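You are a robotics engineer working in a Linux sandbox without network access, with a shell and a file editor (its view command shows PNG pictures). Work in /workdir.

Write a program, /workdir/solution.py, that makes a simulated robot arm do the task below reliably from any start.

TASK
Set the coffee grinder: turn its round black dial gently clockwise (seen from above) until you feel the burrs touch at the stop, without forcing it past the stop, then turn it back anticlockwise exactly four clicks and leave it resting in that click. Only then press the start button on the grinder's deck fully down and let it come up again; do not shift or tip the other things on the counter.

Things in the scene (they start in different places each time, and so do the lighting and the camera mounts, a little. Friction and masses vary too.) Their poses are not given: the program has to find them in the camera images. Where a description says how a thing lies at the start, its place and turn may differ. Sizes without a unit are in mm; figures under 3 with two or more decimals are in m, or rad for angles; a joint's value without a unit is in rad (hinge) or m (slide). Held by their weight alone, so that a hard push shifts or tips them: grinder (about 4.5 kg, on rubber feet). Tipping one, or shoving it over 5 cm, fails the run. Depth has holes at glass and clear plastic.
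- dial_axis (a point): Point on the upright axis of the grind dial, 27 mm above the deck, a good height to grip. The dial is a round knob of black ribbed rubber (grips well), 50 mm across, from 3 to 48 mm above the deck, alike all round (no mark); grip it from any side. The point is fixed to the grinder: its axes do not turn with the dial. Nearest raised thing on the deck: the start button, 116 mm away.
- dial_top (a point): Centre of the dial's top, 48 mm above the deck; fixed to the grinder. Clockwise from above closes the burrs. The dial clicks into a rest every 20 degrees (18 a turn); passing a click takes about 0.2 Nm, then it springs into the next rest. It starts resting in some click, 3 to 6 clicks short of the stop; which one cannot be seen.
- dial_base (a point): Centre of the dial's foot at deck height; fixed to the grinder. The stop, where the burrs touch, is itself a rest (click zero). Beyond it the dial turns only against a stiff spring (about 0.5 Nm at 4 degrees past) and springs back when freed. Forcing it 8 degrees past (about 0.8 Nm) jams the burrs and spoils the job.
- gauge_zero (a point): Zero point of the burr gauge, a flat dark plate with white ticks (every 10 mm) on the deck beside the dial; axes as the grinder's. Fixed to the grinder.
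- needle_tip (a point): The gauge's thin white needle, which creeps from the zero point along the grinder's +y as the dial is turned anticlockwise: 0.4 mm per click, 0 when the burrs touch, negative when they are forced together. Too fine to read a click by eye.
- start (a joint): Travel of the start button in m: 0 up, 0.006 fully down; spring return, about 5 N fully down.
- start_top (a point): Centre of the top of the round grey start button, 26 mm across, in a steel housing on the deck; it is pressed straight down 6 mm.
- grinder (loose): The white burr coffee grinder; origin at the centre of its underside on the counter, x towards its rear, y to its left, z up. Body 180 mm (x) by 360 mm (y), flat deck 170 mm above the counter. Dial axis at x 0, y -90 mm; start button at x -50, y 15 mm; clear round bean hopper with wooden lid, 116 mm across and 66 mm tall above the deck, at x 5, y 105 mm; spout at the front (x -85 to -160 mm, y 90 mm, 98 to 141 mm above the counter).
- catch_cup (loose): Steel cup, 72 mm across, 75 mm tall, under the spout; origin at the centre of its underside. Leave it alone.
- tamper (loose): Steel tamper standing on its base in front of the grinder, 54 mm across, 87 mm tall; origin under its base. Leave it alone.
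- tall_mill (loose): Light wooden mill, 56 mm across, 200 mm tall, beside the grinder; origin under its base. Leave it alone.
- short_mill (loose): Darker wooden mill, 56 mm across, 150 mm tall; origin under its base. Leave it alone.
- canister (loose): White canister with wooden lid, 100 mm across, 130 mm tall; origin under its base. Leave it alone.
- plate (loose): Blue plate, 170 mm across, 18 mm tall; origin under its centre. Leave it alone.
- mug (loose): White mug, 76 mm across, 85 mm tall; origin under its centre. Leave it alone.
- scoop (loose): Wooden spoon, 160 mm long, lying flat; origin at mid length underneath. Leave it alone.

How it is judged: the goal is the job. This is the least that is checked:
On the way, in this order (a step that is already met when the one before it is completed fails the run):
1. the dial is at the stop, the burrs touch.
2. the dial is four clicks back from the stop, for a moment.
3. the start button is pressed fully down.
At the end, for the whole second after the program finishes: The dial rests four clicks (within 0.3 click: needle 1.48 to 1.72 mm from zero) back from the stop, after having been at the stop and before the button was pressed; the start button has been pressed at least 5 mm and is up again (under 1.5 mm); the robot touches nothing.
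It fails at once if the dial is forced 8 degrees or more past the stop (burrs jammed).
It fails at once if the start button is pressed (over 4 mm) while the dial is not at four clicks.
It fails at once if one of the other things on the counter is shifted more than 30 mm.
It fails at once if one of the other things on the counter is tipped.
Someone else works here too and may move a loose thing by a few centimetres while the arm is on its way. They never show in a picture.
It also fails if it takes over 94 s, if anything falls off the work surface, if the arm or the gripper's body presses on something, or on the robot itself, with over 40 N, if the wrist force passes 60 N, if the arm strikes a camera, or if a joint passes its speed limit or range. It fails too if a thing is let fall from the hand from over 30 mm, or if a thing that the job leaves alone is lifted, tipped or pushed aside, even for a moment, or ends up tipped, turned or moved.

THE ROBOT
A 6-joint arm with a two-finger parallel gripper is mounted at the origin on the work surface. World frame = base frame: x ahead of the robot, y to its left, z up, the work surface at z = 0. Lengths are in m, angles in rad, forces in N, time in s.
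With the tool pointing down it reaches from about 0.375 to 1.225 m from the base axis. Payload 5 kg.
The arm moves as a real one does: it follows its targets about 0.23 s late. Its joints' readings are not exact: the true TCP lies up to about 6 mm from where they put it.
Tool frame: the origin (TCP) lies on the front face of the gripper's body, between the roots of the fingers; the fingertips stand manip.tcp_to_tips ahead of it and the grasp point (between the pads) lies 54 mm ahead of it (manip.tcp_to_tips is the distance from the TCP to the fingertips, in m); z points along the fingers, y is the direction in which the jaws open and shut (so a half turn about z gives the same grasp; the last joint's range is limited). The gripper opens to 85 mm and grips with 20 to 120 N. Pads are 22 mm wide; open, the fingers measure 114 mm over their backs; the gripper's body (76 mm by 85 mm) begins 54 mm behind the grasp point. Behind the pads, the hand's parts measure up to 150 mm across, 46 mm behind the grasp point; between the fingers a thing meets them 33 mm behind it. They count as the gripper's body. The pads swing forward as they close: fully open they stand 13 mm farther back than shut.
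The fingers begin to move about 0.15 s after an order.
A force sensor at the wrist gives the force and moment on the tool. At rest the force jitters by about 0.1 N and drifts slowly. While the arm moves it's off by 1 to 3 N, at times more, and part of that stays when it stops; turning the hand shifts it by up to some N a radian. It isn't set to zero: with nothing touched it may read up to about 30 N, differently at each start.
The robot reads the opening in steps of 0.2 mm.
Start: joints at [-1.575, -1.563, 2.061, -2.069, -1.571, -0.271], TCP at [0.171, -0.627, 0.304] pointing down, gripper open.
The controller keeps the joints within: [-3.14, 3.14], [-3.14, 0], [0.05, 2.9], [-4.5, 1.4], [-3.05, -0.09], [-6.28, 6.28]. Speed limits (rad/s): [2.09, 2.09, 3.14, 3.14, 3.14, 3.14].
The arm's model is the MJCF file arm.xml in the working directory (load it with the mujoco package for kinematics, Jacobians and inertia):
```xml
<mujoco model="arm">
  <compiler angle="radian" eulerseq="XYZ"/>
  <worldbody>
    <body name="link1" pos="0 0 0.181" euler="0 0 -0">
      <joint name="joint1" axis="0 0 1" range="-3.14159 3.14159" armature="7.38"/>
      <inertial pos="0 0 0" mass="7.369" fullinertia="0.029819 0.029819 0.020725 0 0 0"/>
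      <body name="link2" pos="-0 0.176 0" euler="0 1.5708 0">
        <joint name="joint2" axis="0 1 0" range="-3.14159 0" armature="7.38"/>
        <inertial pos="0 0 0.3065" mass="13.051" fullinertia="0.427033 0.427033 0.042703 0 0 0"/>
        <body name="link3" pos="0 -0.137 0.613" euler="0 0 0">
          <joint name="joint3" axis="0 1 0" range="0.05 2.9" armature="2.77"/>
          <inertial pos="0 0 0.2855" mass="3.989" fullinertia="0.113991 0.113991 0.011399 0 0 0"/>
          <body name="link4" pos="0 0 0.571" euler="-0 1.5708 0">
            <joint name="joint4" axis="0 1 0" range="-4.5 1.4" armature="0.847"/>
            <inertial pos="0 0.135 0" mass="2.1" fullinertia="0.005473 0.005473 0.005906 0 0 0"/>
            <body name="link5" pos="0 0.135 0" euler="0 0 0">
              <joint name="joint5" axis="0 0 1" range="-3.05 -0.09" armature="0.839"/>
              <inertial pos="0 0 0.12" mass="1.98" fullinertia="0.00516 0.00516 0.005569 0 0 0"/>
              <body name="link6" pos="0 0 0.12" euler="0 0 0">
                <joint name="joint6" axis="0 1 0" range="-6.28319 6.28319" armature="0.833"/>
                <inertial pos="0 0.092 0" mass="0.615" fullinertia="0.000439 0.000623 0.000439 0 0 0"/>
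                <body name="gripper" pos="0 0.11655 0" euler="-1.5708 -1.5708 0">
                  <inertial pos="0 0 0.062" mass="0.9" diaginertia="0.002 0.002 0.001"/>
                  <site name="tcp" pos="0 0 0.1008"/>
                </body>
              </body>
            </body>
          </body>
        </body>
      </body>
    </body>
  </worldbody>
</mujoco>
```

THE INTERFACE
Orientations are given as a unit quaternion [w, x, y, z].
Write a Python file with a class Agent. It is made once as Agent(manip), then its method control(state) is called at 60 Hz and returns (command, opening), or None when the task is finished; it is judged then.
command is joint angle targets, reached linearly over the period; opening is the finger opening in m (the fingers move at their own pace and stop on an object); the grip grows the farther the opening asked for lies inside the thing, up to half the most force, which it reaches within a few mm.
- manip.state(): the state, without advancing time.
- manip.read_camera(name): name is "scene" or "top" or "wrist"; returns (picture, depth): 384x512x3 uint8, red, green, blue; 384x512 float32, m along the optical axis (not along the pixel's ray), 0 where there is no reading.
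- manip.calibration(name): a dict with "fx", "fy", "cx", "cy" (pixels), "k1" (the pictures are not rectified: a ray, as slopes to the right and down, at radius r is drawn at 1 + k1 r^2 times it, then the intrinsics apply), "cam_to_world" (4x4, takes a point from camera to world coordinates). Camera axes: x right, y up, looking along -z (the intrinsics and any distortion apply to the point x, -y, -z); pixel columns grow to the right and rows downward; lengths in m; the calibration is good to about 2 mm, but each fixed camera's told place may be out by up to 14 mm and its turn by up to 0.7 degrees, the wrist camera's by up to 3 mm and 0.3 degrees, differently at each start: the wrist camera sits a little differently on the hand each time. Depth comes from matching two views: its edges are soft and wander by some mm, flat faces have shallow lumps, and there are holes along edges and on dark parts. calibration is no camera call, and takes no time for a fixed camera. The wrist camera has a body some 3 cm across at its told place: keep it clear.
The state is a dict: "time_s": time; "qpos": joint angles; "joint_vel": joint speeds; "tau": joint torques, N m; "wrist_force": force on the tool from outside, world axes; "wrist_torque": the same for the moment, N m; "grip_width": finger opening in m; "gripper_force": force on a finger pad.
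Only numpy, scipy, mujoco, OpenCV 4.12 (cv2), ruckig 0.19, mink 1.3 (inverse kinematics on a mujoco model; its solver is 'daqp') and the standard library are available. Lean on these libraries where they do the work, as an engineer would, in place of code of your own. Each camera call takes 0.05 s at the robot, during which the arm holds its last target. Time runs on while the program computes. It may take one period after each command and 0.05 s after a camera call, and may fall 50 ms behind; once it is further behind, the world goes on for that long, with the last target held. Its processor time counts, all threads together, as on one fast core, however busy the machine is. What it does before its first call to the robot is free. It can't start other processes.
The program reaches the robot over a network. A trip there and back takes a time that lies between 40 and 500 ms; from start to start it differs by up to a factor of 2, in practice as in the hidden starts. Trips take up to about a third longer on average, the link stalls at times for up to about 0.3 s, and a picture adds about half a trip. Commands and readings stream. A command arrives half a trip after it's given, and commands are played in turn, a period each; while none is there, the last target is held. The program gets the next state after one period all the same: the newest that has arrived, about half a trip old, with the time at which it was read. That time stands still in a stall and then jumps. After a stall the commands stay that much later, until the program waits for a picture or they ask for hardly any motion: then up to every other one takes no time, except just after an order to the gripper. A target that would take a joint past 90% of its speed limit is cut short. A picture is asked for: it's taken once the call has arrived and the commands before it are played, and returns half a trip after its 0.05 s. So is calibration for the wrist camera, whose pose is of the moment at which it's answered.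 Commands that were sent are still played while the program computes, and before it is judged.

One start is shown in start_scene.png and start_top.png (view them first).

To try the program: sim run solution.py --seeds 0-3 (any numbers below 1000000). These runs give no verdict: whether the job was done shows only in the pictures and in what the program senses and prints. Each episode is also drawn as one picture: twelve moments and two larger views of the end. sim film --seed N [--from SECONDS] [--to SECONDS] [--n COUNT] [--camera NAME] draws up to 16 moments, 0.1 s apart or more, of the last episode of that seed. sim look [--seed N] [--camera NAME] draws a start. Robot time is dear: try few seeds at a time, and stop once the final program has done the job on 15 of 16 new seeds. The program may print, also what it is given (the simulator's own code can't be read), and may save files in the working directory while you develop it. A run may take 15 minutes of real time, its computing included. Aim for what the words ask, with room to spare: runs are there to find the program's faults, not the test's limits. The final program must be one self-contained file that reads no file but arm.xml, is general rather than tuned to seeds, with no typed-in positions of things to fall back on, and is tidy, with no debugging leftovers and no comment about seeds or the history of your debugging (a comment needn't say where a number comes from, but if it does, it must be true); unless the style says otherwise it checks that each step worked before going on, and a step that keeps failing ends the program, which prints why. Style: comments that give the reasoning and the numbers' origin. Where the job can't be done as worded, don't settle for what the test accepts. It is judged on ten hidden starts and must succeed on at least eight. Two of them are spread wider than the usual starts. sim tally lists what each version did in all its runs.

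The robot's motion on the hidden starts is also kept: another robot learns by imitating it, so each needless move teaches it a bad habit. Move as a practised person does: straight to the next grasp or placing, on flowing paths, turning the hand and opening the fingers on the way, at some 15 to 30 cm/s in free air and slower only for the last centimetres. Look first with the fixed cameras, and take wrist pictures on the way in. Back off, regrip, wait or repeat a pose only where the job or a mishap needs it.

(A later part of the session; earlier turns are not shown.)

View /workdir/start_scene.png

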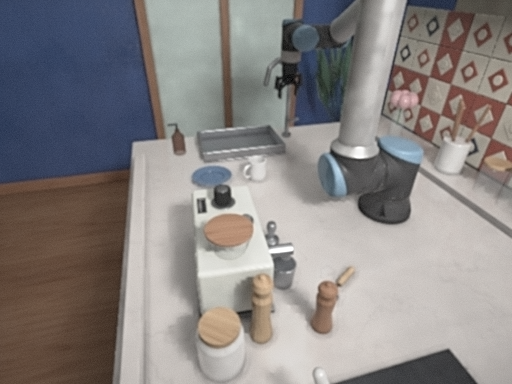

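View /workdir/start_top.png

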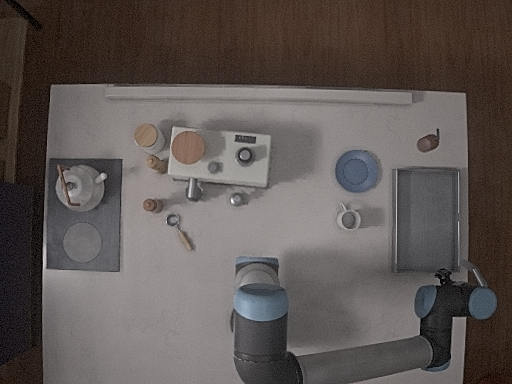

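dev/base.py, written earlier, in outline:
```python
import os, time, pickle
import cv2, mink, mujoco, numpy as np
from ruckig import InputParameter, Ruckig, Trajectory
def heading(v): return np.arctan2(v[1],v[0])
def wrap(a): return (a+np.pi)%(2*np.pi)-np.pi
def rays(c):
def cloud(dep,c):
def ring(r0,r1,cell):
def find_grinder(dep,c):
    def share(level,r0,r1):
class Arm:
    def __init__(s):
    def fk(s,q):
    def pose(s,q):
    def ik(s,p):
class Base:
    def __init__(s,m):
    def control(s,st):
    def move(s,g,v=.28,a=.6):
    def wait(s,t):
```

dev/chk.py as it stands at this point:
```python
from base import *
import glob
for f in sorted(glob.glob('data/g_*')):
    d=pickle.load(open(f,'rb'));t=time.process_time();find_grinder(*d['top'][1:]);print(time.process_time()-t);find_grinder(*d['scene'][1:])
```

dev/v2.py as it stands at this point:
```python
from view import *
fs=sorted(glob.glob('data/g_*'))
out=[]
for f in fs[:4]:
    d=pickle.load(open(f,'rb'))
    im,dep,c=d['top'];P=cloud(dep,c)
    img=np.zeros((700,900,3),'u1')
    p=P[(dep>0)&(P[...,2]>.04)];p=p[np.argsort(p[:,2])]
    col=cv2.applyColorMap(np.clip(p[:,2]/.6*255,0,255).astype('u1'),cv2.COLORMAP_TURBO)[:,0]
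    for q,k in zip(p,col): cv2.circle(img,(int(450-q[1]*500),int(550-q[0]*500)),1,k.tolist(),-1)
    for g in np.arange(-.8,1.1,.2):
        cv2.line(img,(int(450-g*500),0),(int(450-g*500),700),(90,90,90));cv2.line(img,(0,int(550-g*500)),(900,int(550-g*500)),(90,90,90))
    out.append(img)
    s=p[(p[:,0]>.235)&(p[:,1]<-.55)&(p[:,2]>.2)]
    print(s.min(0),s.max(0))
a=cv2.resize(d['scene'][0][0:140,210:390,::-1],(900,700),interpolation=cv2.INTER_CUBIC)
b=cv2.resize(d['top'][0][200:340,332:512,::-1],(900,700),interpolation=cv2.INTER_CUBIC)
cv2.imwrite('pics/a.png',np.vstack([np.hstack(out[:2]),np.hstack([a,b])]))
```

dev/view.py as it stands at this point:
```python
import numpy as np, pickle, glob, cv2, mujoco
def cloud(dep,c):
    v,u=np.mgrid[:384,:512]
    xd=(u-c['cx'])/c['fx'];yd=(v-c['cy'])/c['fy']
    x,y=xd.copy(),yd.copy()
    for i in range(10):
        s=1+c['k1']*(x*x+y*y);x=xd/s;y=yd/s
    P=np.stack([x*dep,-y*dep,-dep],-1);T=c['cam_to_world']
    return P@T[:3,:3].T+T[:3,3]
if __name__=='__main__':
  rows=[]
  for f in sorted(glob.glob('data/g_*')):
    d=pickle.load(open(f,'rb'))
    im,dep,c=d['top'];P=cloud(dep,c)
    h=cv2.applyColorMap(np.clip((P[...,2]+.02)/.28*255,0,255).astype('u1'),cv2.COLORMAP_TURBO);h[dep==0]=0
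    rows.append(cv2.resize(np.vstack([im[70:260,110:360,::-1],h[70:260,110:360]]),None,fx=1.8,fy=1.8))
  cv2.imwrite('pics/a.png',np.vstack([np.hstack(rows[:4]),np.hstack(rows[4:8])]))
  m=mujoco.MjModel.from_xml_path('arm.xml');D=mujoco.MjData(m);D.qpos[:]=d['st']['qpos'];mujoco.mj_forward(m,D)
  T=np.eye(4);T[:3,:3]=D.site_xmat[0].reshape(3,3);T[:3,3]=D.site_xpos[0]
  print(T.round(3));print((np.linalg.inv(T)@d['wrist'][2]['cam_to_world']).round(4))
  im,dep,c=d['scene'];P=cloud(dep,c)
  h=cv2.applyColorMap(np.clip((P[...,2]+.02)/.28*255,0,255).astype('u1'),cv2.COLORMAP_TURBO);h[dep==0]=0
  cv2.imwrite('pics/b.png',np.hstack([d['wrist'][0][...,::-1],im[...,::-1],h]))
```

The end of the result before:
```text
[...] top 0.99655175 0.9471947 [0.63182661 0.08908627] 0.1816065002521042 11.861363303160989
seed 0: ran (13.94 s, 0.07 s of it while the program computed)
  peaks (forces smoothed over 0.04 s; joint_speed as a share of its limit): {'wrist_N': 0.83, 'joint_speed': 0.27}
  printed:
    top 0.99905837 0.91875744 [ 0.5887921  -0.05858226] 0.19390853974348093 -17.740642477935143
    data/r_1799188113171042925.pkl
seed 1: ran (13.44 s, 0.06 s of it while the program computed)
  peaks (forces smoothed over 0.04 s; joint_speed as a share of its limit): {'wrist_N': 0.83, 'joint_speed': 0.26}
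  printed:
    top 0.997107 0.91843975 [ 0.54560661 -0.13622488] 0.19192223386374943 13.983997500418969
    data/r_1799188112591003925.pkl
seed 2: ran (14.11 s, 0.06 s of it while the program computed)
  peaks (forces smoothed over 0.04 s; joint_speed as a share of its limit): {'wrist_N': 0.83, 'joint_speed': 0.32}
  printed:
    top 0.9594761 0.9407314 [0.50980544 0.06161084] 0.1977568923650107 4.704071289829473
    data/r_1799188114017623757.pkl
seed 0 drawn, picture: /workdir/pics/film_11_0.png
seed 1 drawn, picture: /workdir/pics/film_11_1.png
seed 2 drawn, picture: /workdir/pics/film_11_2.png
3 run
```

```bash
cd /workdir; cat > dev/plot.py <<'E'
import numpy as np, cv2, pickle, glob
C=[(0,0,220),(0,150,0),(220,0,0),(0,0,0),(200,0,200),(0,160,200),(160,160,0),(120,120,120)]
def plot(series,title='',W=900,H=280):
    im=np.full((H,W,3),255,'u1')
    xs=np.concatenate([s[0] for s in series]);ys=np.concatenate([s[1] for s in series])
    x0,x1,y0,y1=xs.min(),xs.max()+1e-9,ys.min(),ys.max()+1e-9
    X=lambda x:50+(x-x0)/(x1-x0)*(W-60);Y=lambda y:H-20-(y-y0)/(y1-y0)*(H-40)
    def ticks(a,b,n):
        s=10**np.floor(np.log10((b-a)/n));s*=[k for k in (1,2,5,10) if (b-a)/s/k<=n][0];return np.arange(np.ceil(a/s)*s,b,s)
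    for t in ticks(x0,x1,18): cv2.line(im,(int(X(t)),20),(int(X(t)),H-20),(225,)*3);cv2.putText(im,'%g'%round(t,4),(int(X(t))-8,H-5),0,.4,0)
    for t in ticks(y0,y1,10): cv2.line(im,(50,int(Y(t))),(W,int(Y(t))),(225,)*3);cv2.putText(im,'%g'%round(t,4),(2,int(Y(t))+4),0,.4,0)
    for i,(x,y) in enumerate(series): cv2.polylines(im,[np.c_[X(x),Y(y)].astype('i4')],False,C[i%8],1,cv2.LINE_AA)
    cv2.putText(im,title,(60,14),0,.5,0);return im
def last(n): return [pickle.load(open(f,'rb')) for f in sorted(glob.glob('data/r_*'))[-n:]]
def arr(log): return {k:np.array([l[k] for l in log]) for k in log[0]}
E
cat > dev/v3.py <<'E'
from plot import *
from view import cloud
R=last(3);rows=[]
for log,pics in R:
    im,dep,c,st=pics[0];P=cloud(dep,c)
    h=cv2.applyColorMap(np.clip((P[...,2]-.15)/.09*255,0,255).astype('u1'),cv2.COLORMAP_TURBO);h[dep==0]=0
    rows.append(np.hstack([im[...,::-1],h,pics[1][0][...,::-1],pics[2][0][...,::-1]]))
cv2.imwrite('pics/a.png',np.vstack(rows))
o=[]
for log,_ in R[:2]:
    a=arr(log);t=a['time_s']
    o.append(np.vstack([plot([(t,a[k][:,i]-a[k][0,i]) for i in range(3)],k) for k in('wrist_force','wrist_torque')]+[plot([(t,a[k][:,3]) for k in('cmd','pose')])]))
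cv2.imwrite('pics/b.png',np.hstack(o))
E
python dev/v3.py
```

View /workdir/pics/a.png

View /workdir/pics/b.png

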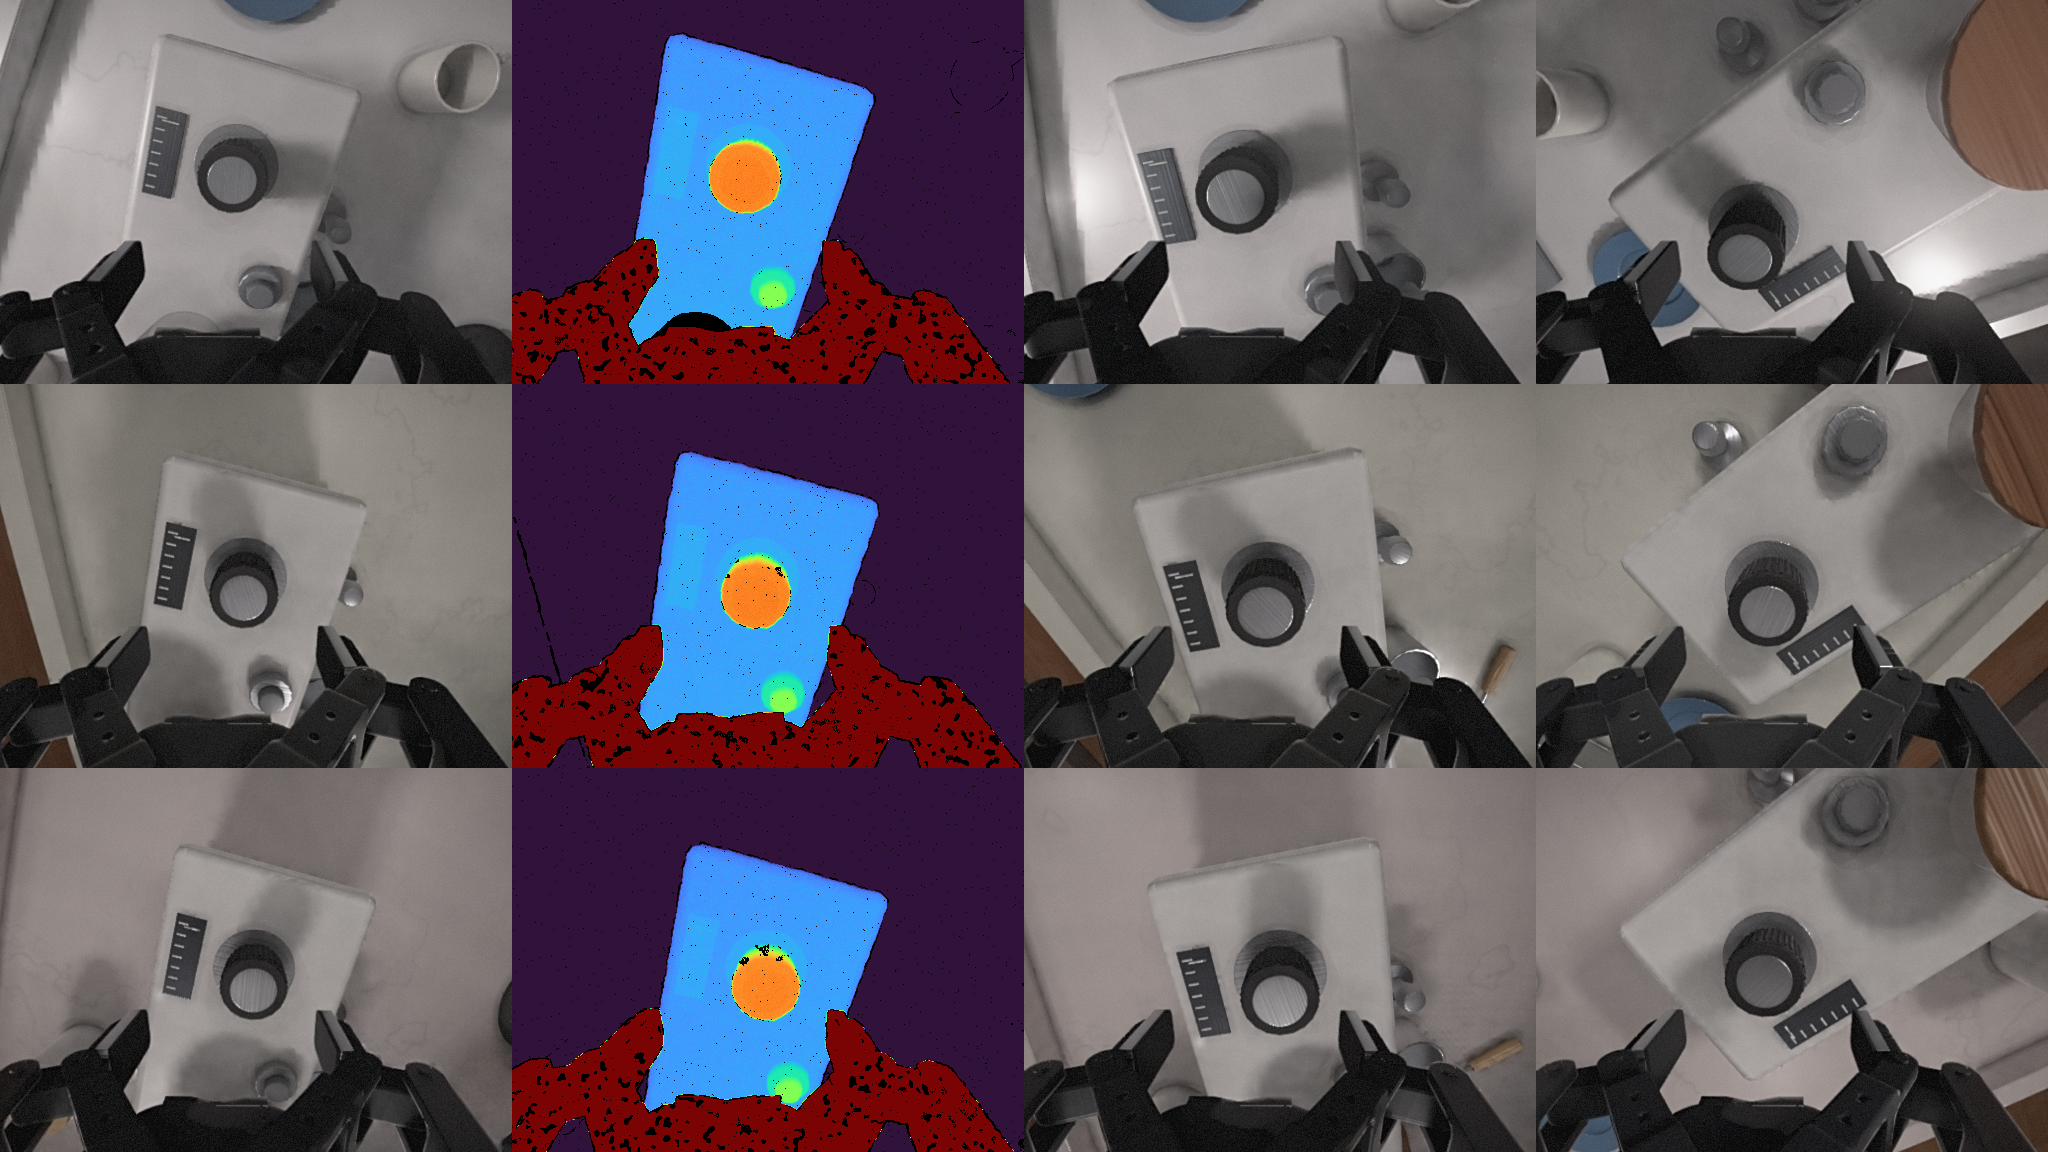

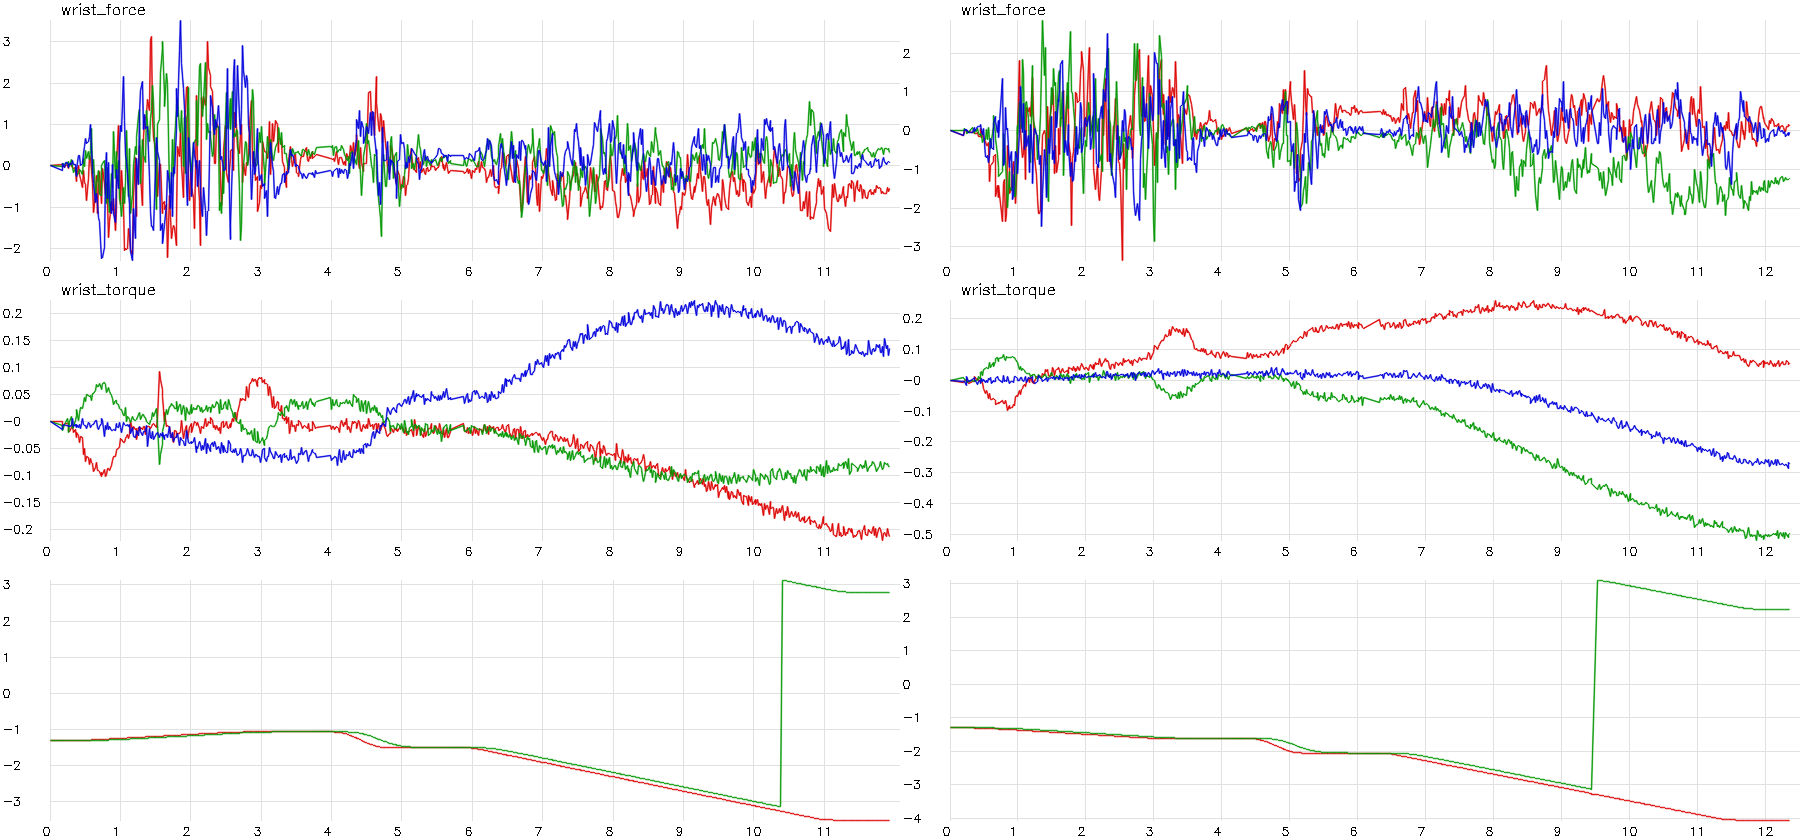

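```bash
cd /workdir; cat >> dev/base.py <<'E'
def find_controls(im,dep,c):
    T=c['cam_to_world'];R=rays(c)@T[:3,:3].T;P=T[:3,3]+R*dep[...,None];ok=dep>0
    t=P[ok&(np.abs(P[...,2]-DECK_Z)<.02)][::10]
    for tol in (.005,.002,.001,.001):
        A=np.c_[t[:,:2],np.ones(len(t))];k=np.linalg.lstsq(A,t[:,2],rcond=None)[0];t=t[np.abs(A@k-t[:,2])<tol]
    h=P[...,2]-P[...,:2]@k[:2]-k[2]
    def discs(lo,hi):
        m=cv2.morphologyEx((ok&(h>lo)&(h<hi)).astype('u1'),cv2.MORPH_CLOSE,np.ones((3,3)))
        m=cv2.morphologyEx(m,cv2.MORPH_OPEN,np.ones((7,7)))
        out=[]
        for cn in cv2.findContours(m,cv2.RETR_EXTERNAL,cv2.CHAIN_APPROX_NONE)[0]:
            f=cv2.drawContours(np.zeros_like(m),[cn],0,1,-1)>0
            z=np.median(P[f&ok,2]);r=R[cn[:,0,1],cn[:,0,0]];e=T[:2,3]+r[:,:2]*((z-T[2,3])/r[:,2:])
            s=np.linalg.lstsq(np.c_[2*e,np.ones(len(e))],(e*e).sum(1),rcond=None)[0]
            d=np.linalg.norm(e-s[:2],axis=1)
            out.append(np.r_[s[:2],z,d.mean(),d.std(),np.median(h[f&ok])])
        return out
    D,B=discs(.038,.056),discs(.0145,.028)
    print('tilt',k[:2].round(4),'dial',np.round(np.array(D)*1e3,1),'btn',np.round(np.array(B)*1e3,1),[np.linalg.norm(b[:2]-D[0][:2]) for b in B])
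    return D,B
E
cat > dev/chk.py <<'E'
from base import *
from plot import *
np.set_printoptions(suppress=True,linewidth=200)
for log,pics in last(3):
    for p in pics: find_controls(*p[:3])
    print()
E
python dev/chk.py
```

```text
tilt [-0.0048  0.0081] dial [[ 558.5 -155.3  217.    24.3    0.4   48.3]] btn [[485.6 -66.8 191.3  13.4   0.7  21.5]] [np.float64(0.11467761739152303)]
tilt [-0.0038  0.009 ] dial [[ 558.9 -155.9  216.9   24.5    0.5   48.3]] btn [[490.6 -69.1 191.4  10.5   1.6  21.7]] [np.float64(0.11043571231739632)]
tilt [-0.0015  0.0057] dial [[ 557.9 -157.   216.9   25.     0.7   48.1]] btn [[ 537.7 -148.6  190.1    3.6    0.9   21.2]
 [ 486.3  -69.8  191.3   12.5    0.3   21.8]] [np.float64(0.021942527218905092), np.float64(0.11282740231041986)]

tilt [-0.002   0.0062] dial [[583.5 -57.2 217.2  24.6   0.7  48.4]] btn [[565.6  55.8 191.2  13.4   0.9  21.6]] [np.float64(0.1144510470644159)]
tilt [-0.0009  0.0051] dial [[584.  -56.9 217.2  24.8   0.7  48.4]] btn [] []
tilt [-0.0068  0.0021] dial [[587.4 -58.1 217.3  24.8   0.7  48.4]] btn [[569.5  54.  191.   12.8   0.3  21.8]] [np.float64(0.11346809892243867)]

tilt [-0.009   0.0033] dial [[495.2  64.8 216.7  24.5   0.6  48.3]] btn [[437.1 162.9 190.9  13.1   1.4  21.7]] [np.float64(0.11407931817489203)]
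tilt [-0.0086  0.0055] dial [[496.2  65.  216.6  24.7   0.6  48.3]] btn [] []
tilt [-0.0038  0.0071] dial [[499.6  64.9 216.6  24.5   0.6  48.3]] btn [[442.2 162.1 191.1  12.8   0.3  21.9]] [np.float64(0.1129130752460678)]
```

```bash
cd /workdir; cat dev/base.py - > dev/t2.py <<'E'
class Agent(Base):
    def W(s,n=3): return np.mean([np.r_[l['wrist_force'],l['wrist_torque']] for l in s.log[-n:]],0)
    def comply(s):
        f=(s.W()-s.w0)[:3];n=np.linalg.norm(f)
        if n>2: s.p[:3]+=f*(1-2/n)*DT*np.array([1,1,.3])/15000
    def run(s):
        dial,yaw=find_grinder(s.m.read_camera('top')[1],s.m.calibration('top'))
        yield from s.move([*dial,.218+.06+.05,yaw-np.radians(65)])
        yield from s.wait(.4);s.pic()
        D,B=find_controls(*s.pics[-1][:3]);d=D[0]
        yield from s.move([d[0],d[1],d[2]+.08,s.p[3]])
        s.open=.066
        yield from s.move([d[0],d[1],d[2]-.021+.054,s.p[3]],v=.1)
        yield from s.wait(.6);s.w0=s.W(10);s.tag='grip'
        for i in range(150):
            s.open=max(.044,s.open-.02*DT);s.comply();yield
        s.tag='cw';y0=s.p[3];base=s.W(10)[5];k=0
        while y0-s.p[3]<np.radians(126):
            a=np.degrees(wrap(y0-s.log[-1]['pose'][3]))
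            if a>20*(k+1): k+=1;base=s.W(5)[5]
            if s.W()[5]-base>.33:break
            c=np.degrees(y0-s.p[3])
            s.p[3]-=np.radians(3 if c>58 and (c+2)%20<9 else 12)*DT;s.comply();yield
        print('stop',a,c)
        yield from s.wait(.6);s.tag='ccw'
        g=y0-np.radians(20*k-80)
        while s.p[3]<g: s.p[3]+=np.radians(25)*DT;s.comply();yield
        yield from s.wait(.6);s.open=.07;yield from s.wait(.6)
E
sim run dev/t2.py --seeds 0-2
cat > dev/v4.py <<'E'
from plot import *
import sys
o=[]
for log,_ in last(int(sys.argv[1])):
    a=arr([l for l in log if l['tag']]);t=a['time_s'];ang=-np.degrees(np.unwrap(a['pose'][:,3])-a['pose'][0,3]);M=a['wrist_torque'][:,2]-a['wrist_torque'][:8,2].mean()
    P=lambda *x:plot(*x,W=660,H=250)
    o.append(np.vstack([P([(t,a[k][:,i]-a[k][0,i]) for i in range(3)],k) for k in('wrist_force','wrist_torque','cmd')]+[P([(t,a['grip_width']*1e3),(t,a['gripper_force'])]),plot([(ang[a['tag']==g],M[a['tag']==g]) for g in('cw','ccw')],'',660,400)]))
cv2.imwrite('pics/b.png',np.hstack(o))
E
python dev/v4.py 3
```

View /workdir/pics/b.png

```text
seed 0: ran (33.52 s, 0.08 s of it while the program computed)
  peaks (forces smoothed over 0.04 s; joint_speed as a share of its limit): {'wrist_N': 18.21, 'joint_speed': 0.27}
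  printed:
    top 0.99905837 0.91875744 [ 0.5887921  -0.05858226] 0.19390853974348093 -17.740642477935143
    tilt [-0.001   0.0066] dial [[583.7 -56.9 217.3  24.6   0.7  48.4]] btn [[567.2  51.5 190.3   9.9   2.   20.8]] [np.float64(0.10959896769481217)]
    stop 121.96685536536498 123.54999999999436
    data/r_1799188475819144016.pkl
seed 1: ran (29.07 s, 0.07 s of it while the program computed)
  peaks (forces smoothed over 0.04 s; joint_speed as a share of its limit): {'wrist_N': 20.68, 'joint_speed': 0.26}
  printed:
    top 0.997107 0.91843975 [ 0.54560661 -0.13622488] 0.19192223386374943 13.983997500418969
    tilt [-0.0045  0.0082] dial [[ 5.587e+02 -1.549e+02  2.170e+02  2.440e+01  4.000e-01  4.830e+01]] btn [[486.  -66.6 191.4  13.6   1.   21.6]] [np.float64(0.11441222994326428)]
    stop 102.215289142158 103.24999999999727
    data/r_1799188468485015138.pkl
seed 2: ran (29.87 s, 0.07 s of it while the program computed)
  peaks (forces smoothed over 0.04 s; joint_speed as a share of its limit): {'wrist_N': 15.65, 'joint_speed': 0.32}
  printed:
    top 0.9594761 0.9407314 [0.50980544 0.06161084] 0.1977568923650107 4.704071289829473
    tilt [-0.0092  0.0031] dial [[495.6  64.7 216.7  24.7   0.7  48.3]] btn [[441.6 155.9 187.6   4.    0.5  18.5]] [np.float64(0.1059542903891649)]
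    stop 102.38968627779786 103.699999999997
    data/r_1799188470507089872.pkl
seed 0 drawn, picture: /workdir/pics/film_14_0.png
seed 1 drawn, picture: /workdir/pics/film_14_1.png
seed 2 drawn, picture: /workdir/pics/film_14_2.png
3 run
```

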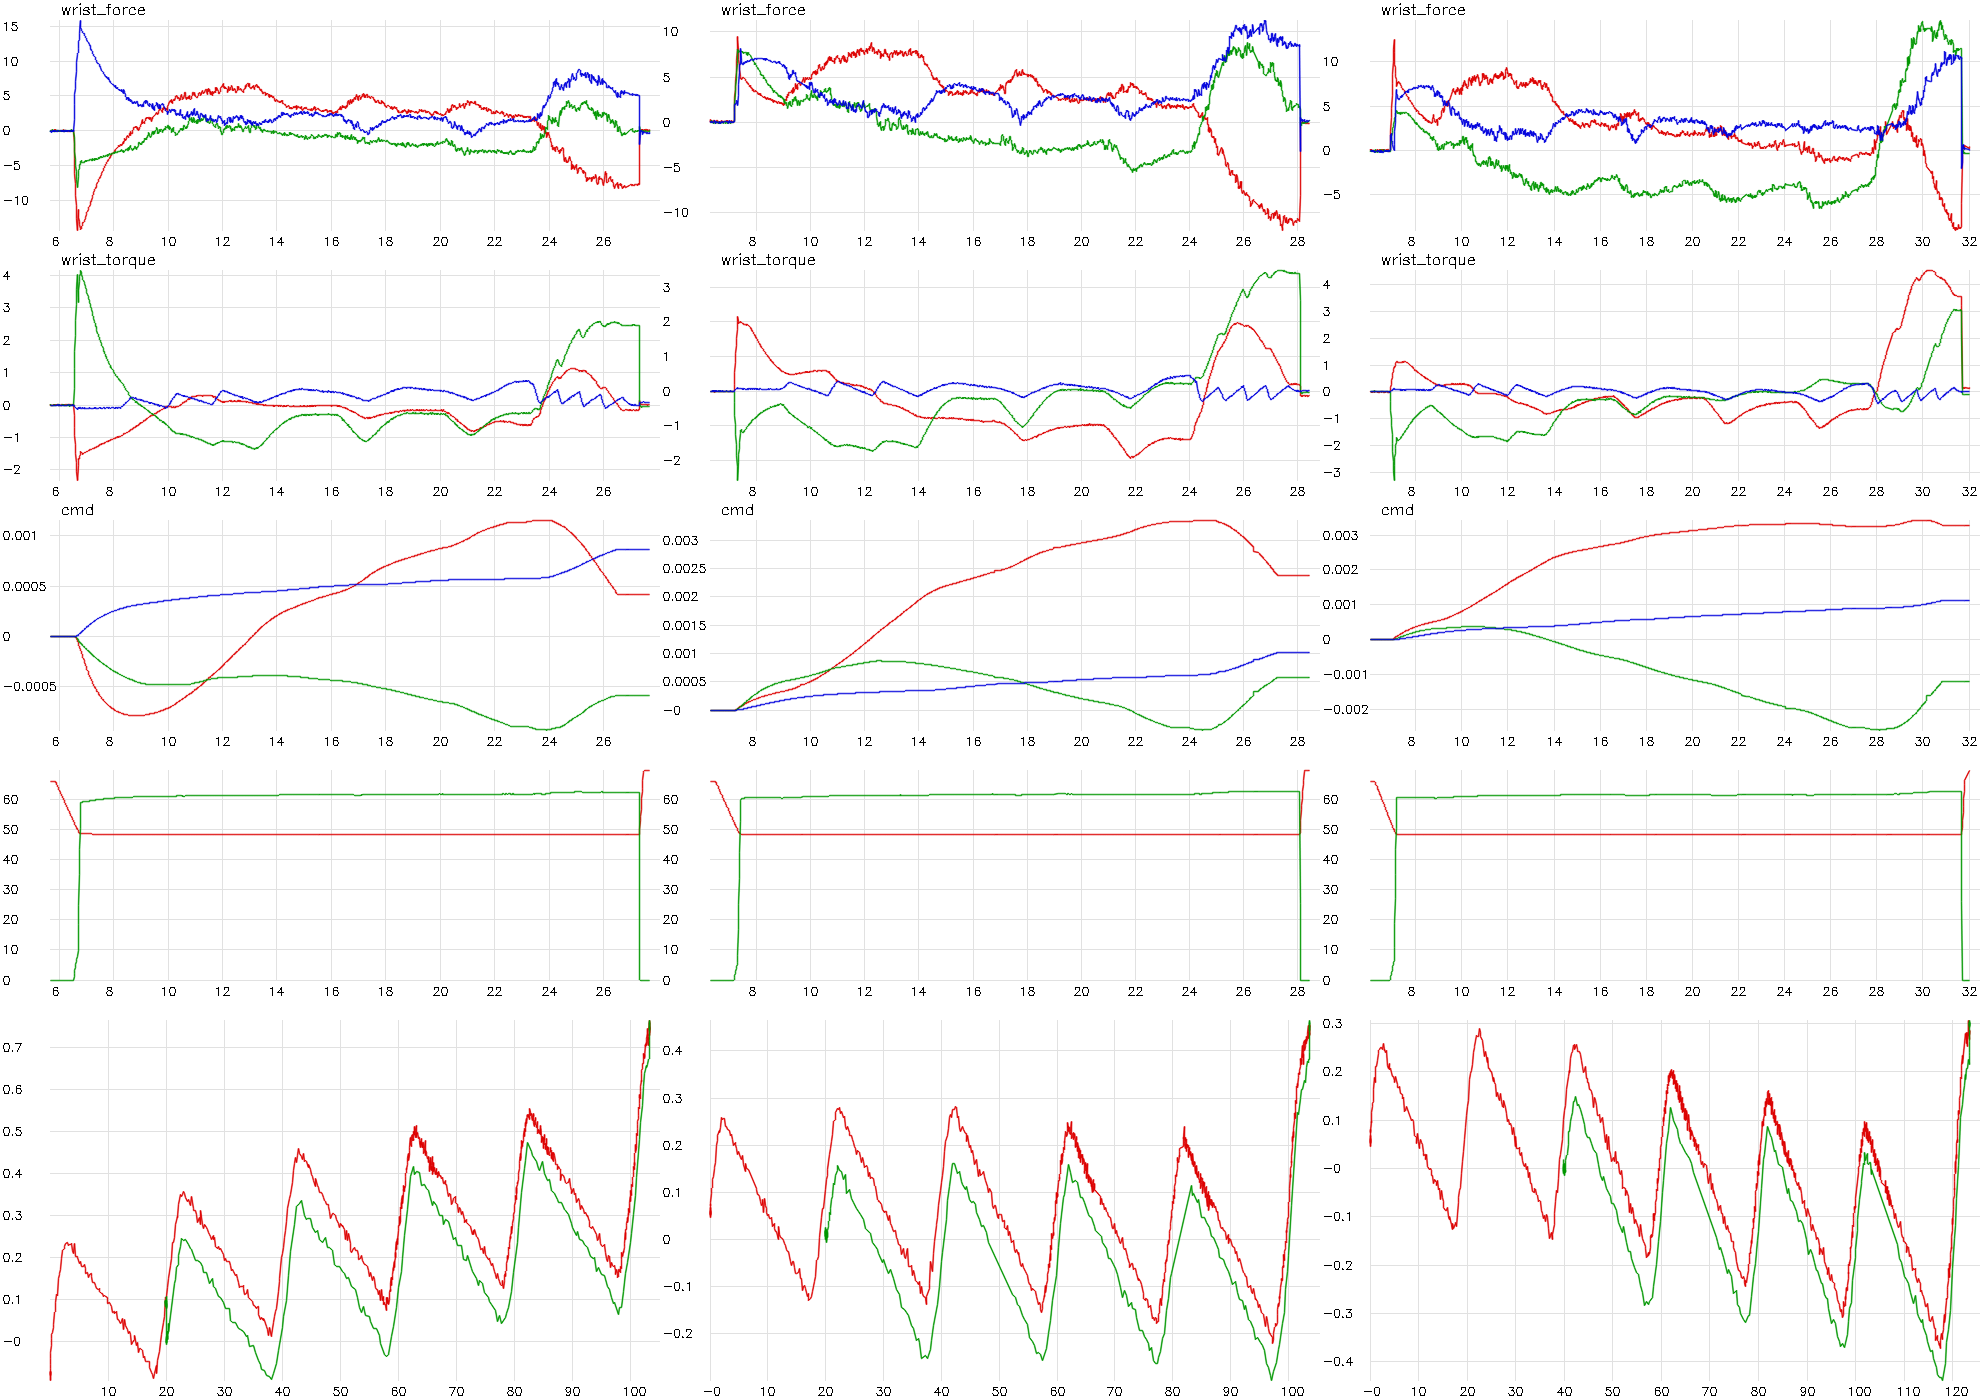

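```bash
cd /workdir; cat > dev/chk.py <<'E'
from base import *
from plot import *
np.set_printoptions(suppress=True,linewidth=200,precision=2)
arm=Arm();o=[]
for log,pics in last(3):
    a=arr([l for l in log if l['tag']=='cw']);p0,p1=a['cmd'][0],a['cmd'][-1]
    z=lambda p:p[0]+1j*p[1]
    e=-(z(p1)-z(p0))/(np.exp(1j*p1[3])-np.exp(1j*p0[3]));c=z(p0)+e*np.exp(1j*p0[3])
    g=[l for l in log if l['tag']][0]['cmd']
    err=np.conj((c-z(g))*np.exp(-1j*p0[3]))
    print('true-vision in tool xy',np.round(err*1e3,2))
    im,dep,cal,st=pics[0];T=np.linalg.inv(arm.fk(st['qpos']))@cal['cam_to_world'];R=rays(cal)@T[:3,:3].T
    P=T[:3,3]+R*dep[...,None];Q=T[:3,3]+R*((.0596-T[2,3])/R[...,2:])
    for sg in(-1,1):
        m=(dep>0)&(P[...,2]>.035)&(P[...,2]<.07)&(P[...,1]*sg>.03)
        print('  ',np.percentile(P[m]*1e3,[3,50,97],axis=0).T.ravel(),P[m].mean(0)*1e3)
    v=cv2.resize(im[220:320,90:380,::-1],None,fx=6,fy=6,interpolation=cv2.INTER_CUBIC);v=(255*(v/255)**.6).astype('u1')
    for x in(-.011,.011):
      for y in(-.0427,.0427):
        i=np.unravel_index(np.linalg.norm(Q[...,:2]-[x,y],axis=-1).argmin(),dep.shape);cv2.circle(v,(int(i[1]-90)*6+3,int(i[0]-220)*6+3),3,(0,0,255),-1)
    o.append(v)
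cv2.imwrite('pics/a.png',np.vstack(o))
E
python dev/chk.py
```

View /workdir/pics/a.png

```text
true-vision in tool xy (1.06+0.87j)
   [-19.81   2.13   8.93 -69.89 -44.09 -43.09  35.57  45.08  63.71] [ -0.83 -47.45  45.96]
   [-19.08   4.83   9.2   40.77  42.28  70.34  35.54  43.95  61.86] [ 0.94 46.02 45.27]
true-vision in tool xy (1.7-0.77j)
   [-18.12   1.1    8.21 -58.24 -41.47 -40.75  35.63  45.19  63.04] [ -0.81 -44.11  46.03]
   [-20.4    3.44   8.16  43.04  44.6   69.44  35.67  44.81  65.  ] [-0.35 48.47 45.9 ]
true-vision in tool xy (1.99-0.86j)
   [-18.17   1.68   8.51 -59.43 -40.92 -40.23  35.51  44.76  62.32] [ -0.56 -43.7   45.65]
   [-21.47   4.3    8.64  43.89  46.15  75.54  35.52  43.61  63.85] [ 0.38 49.94 44.95]
```

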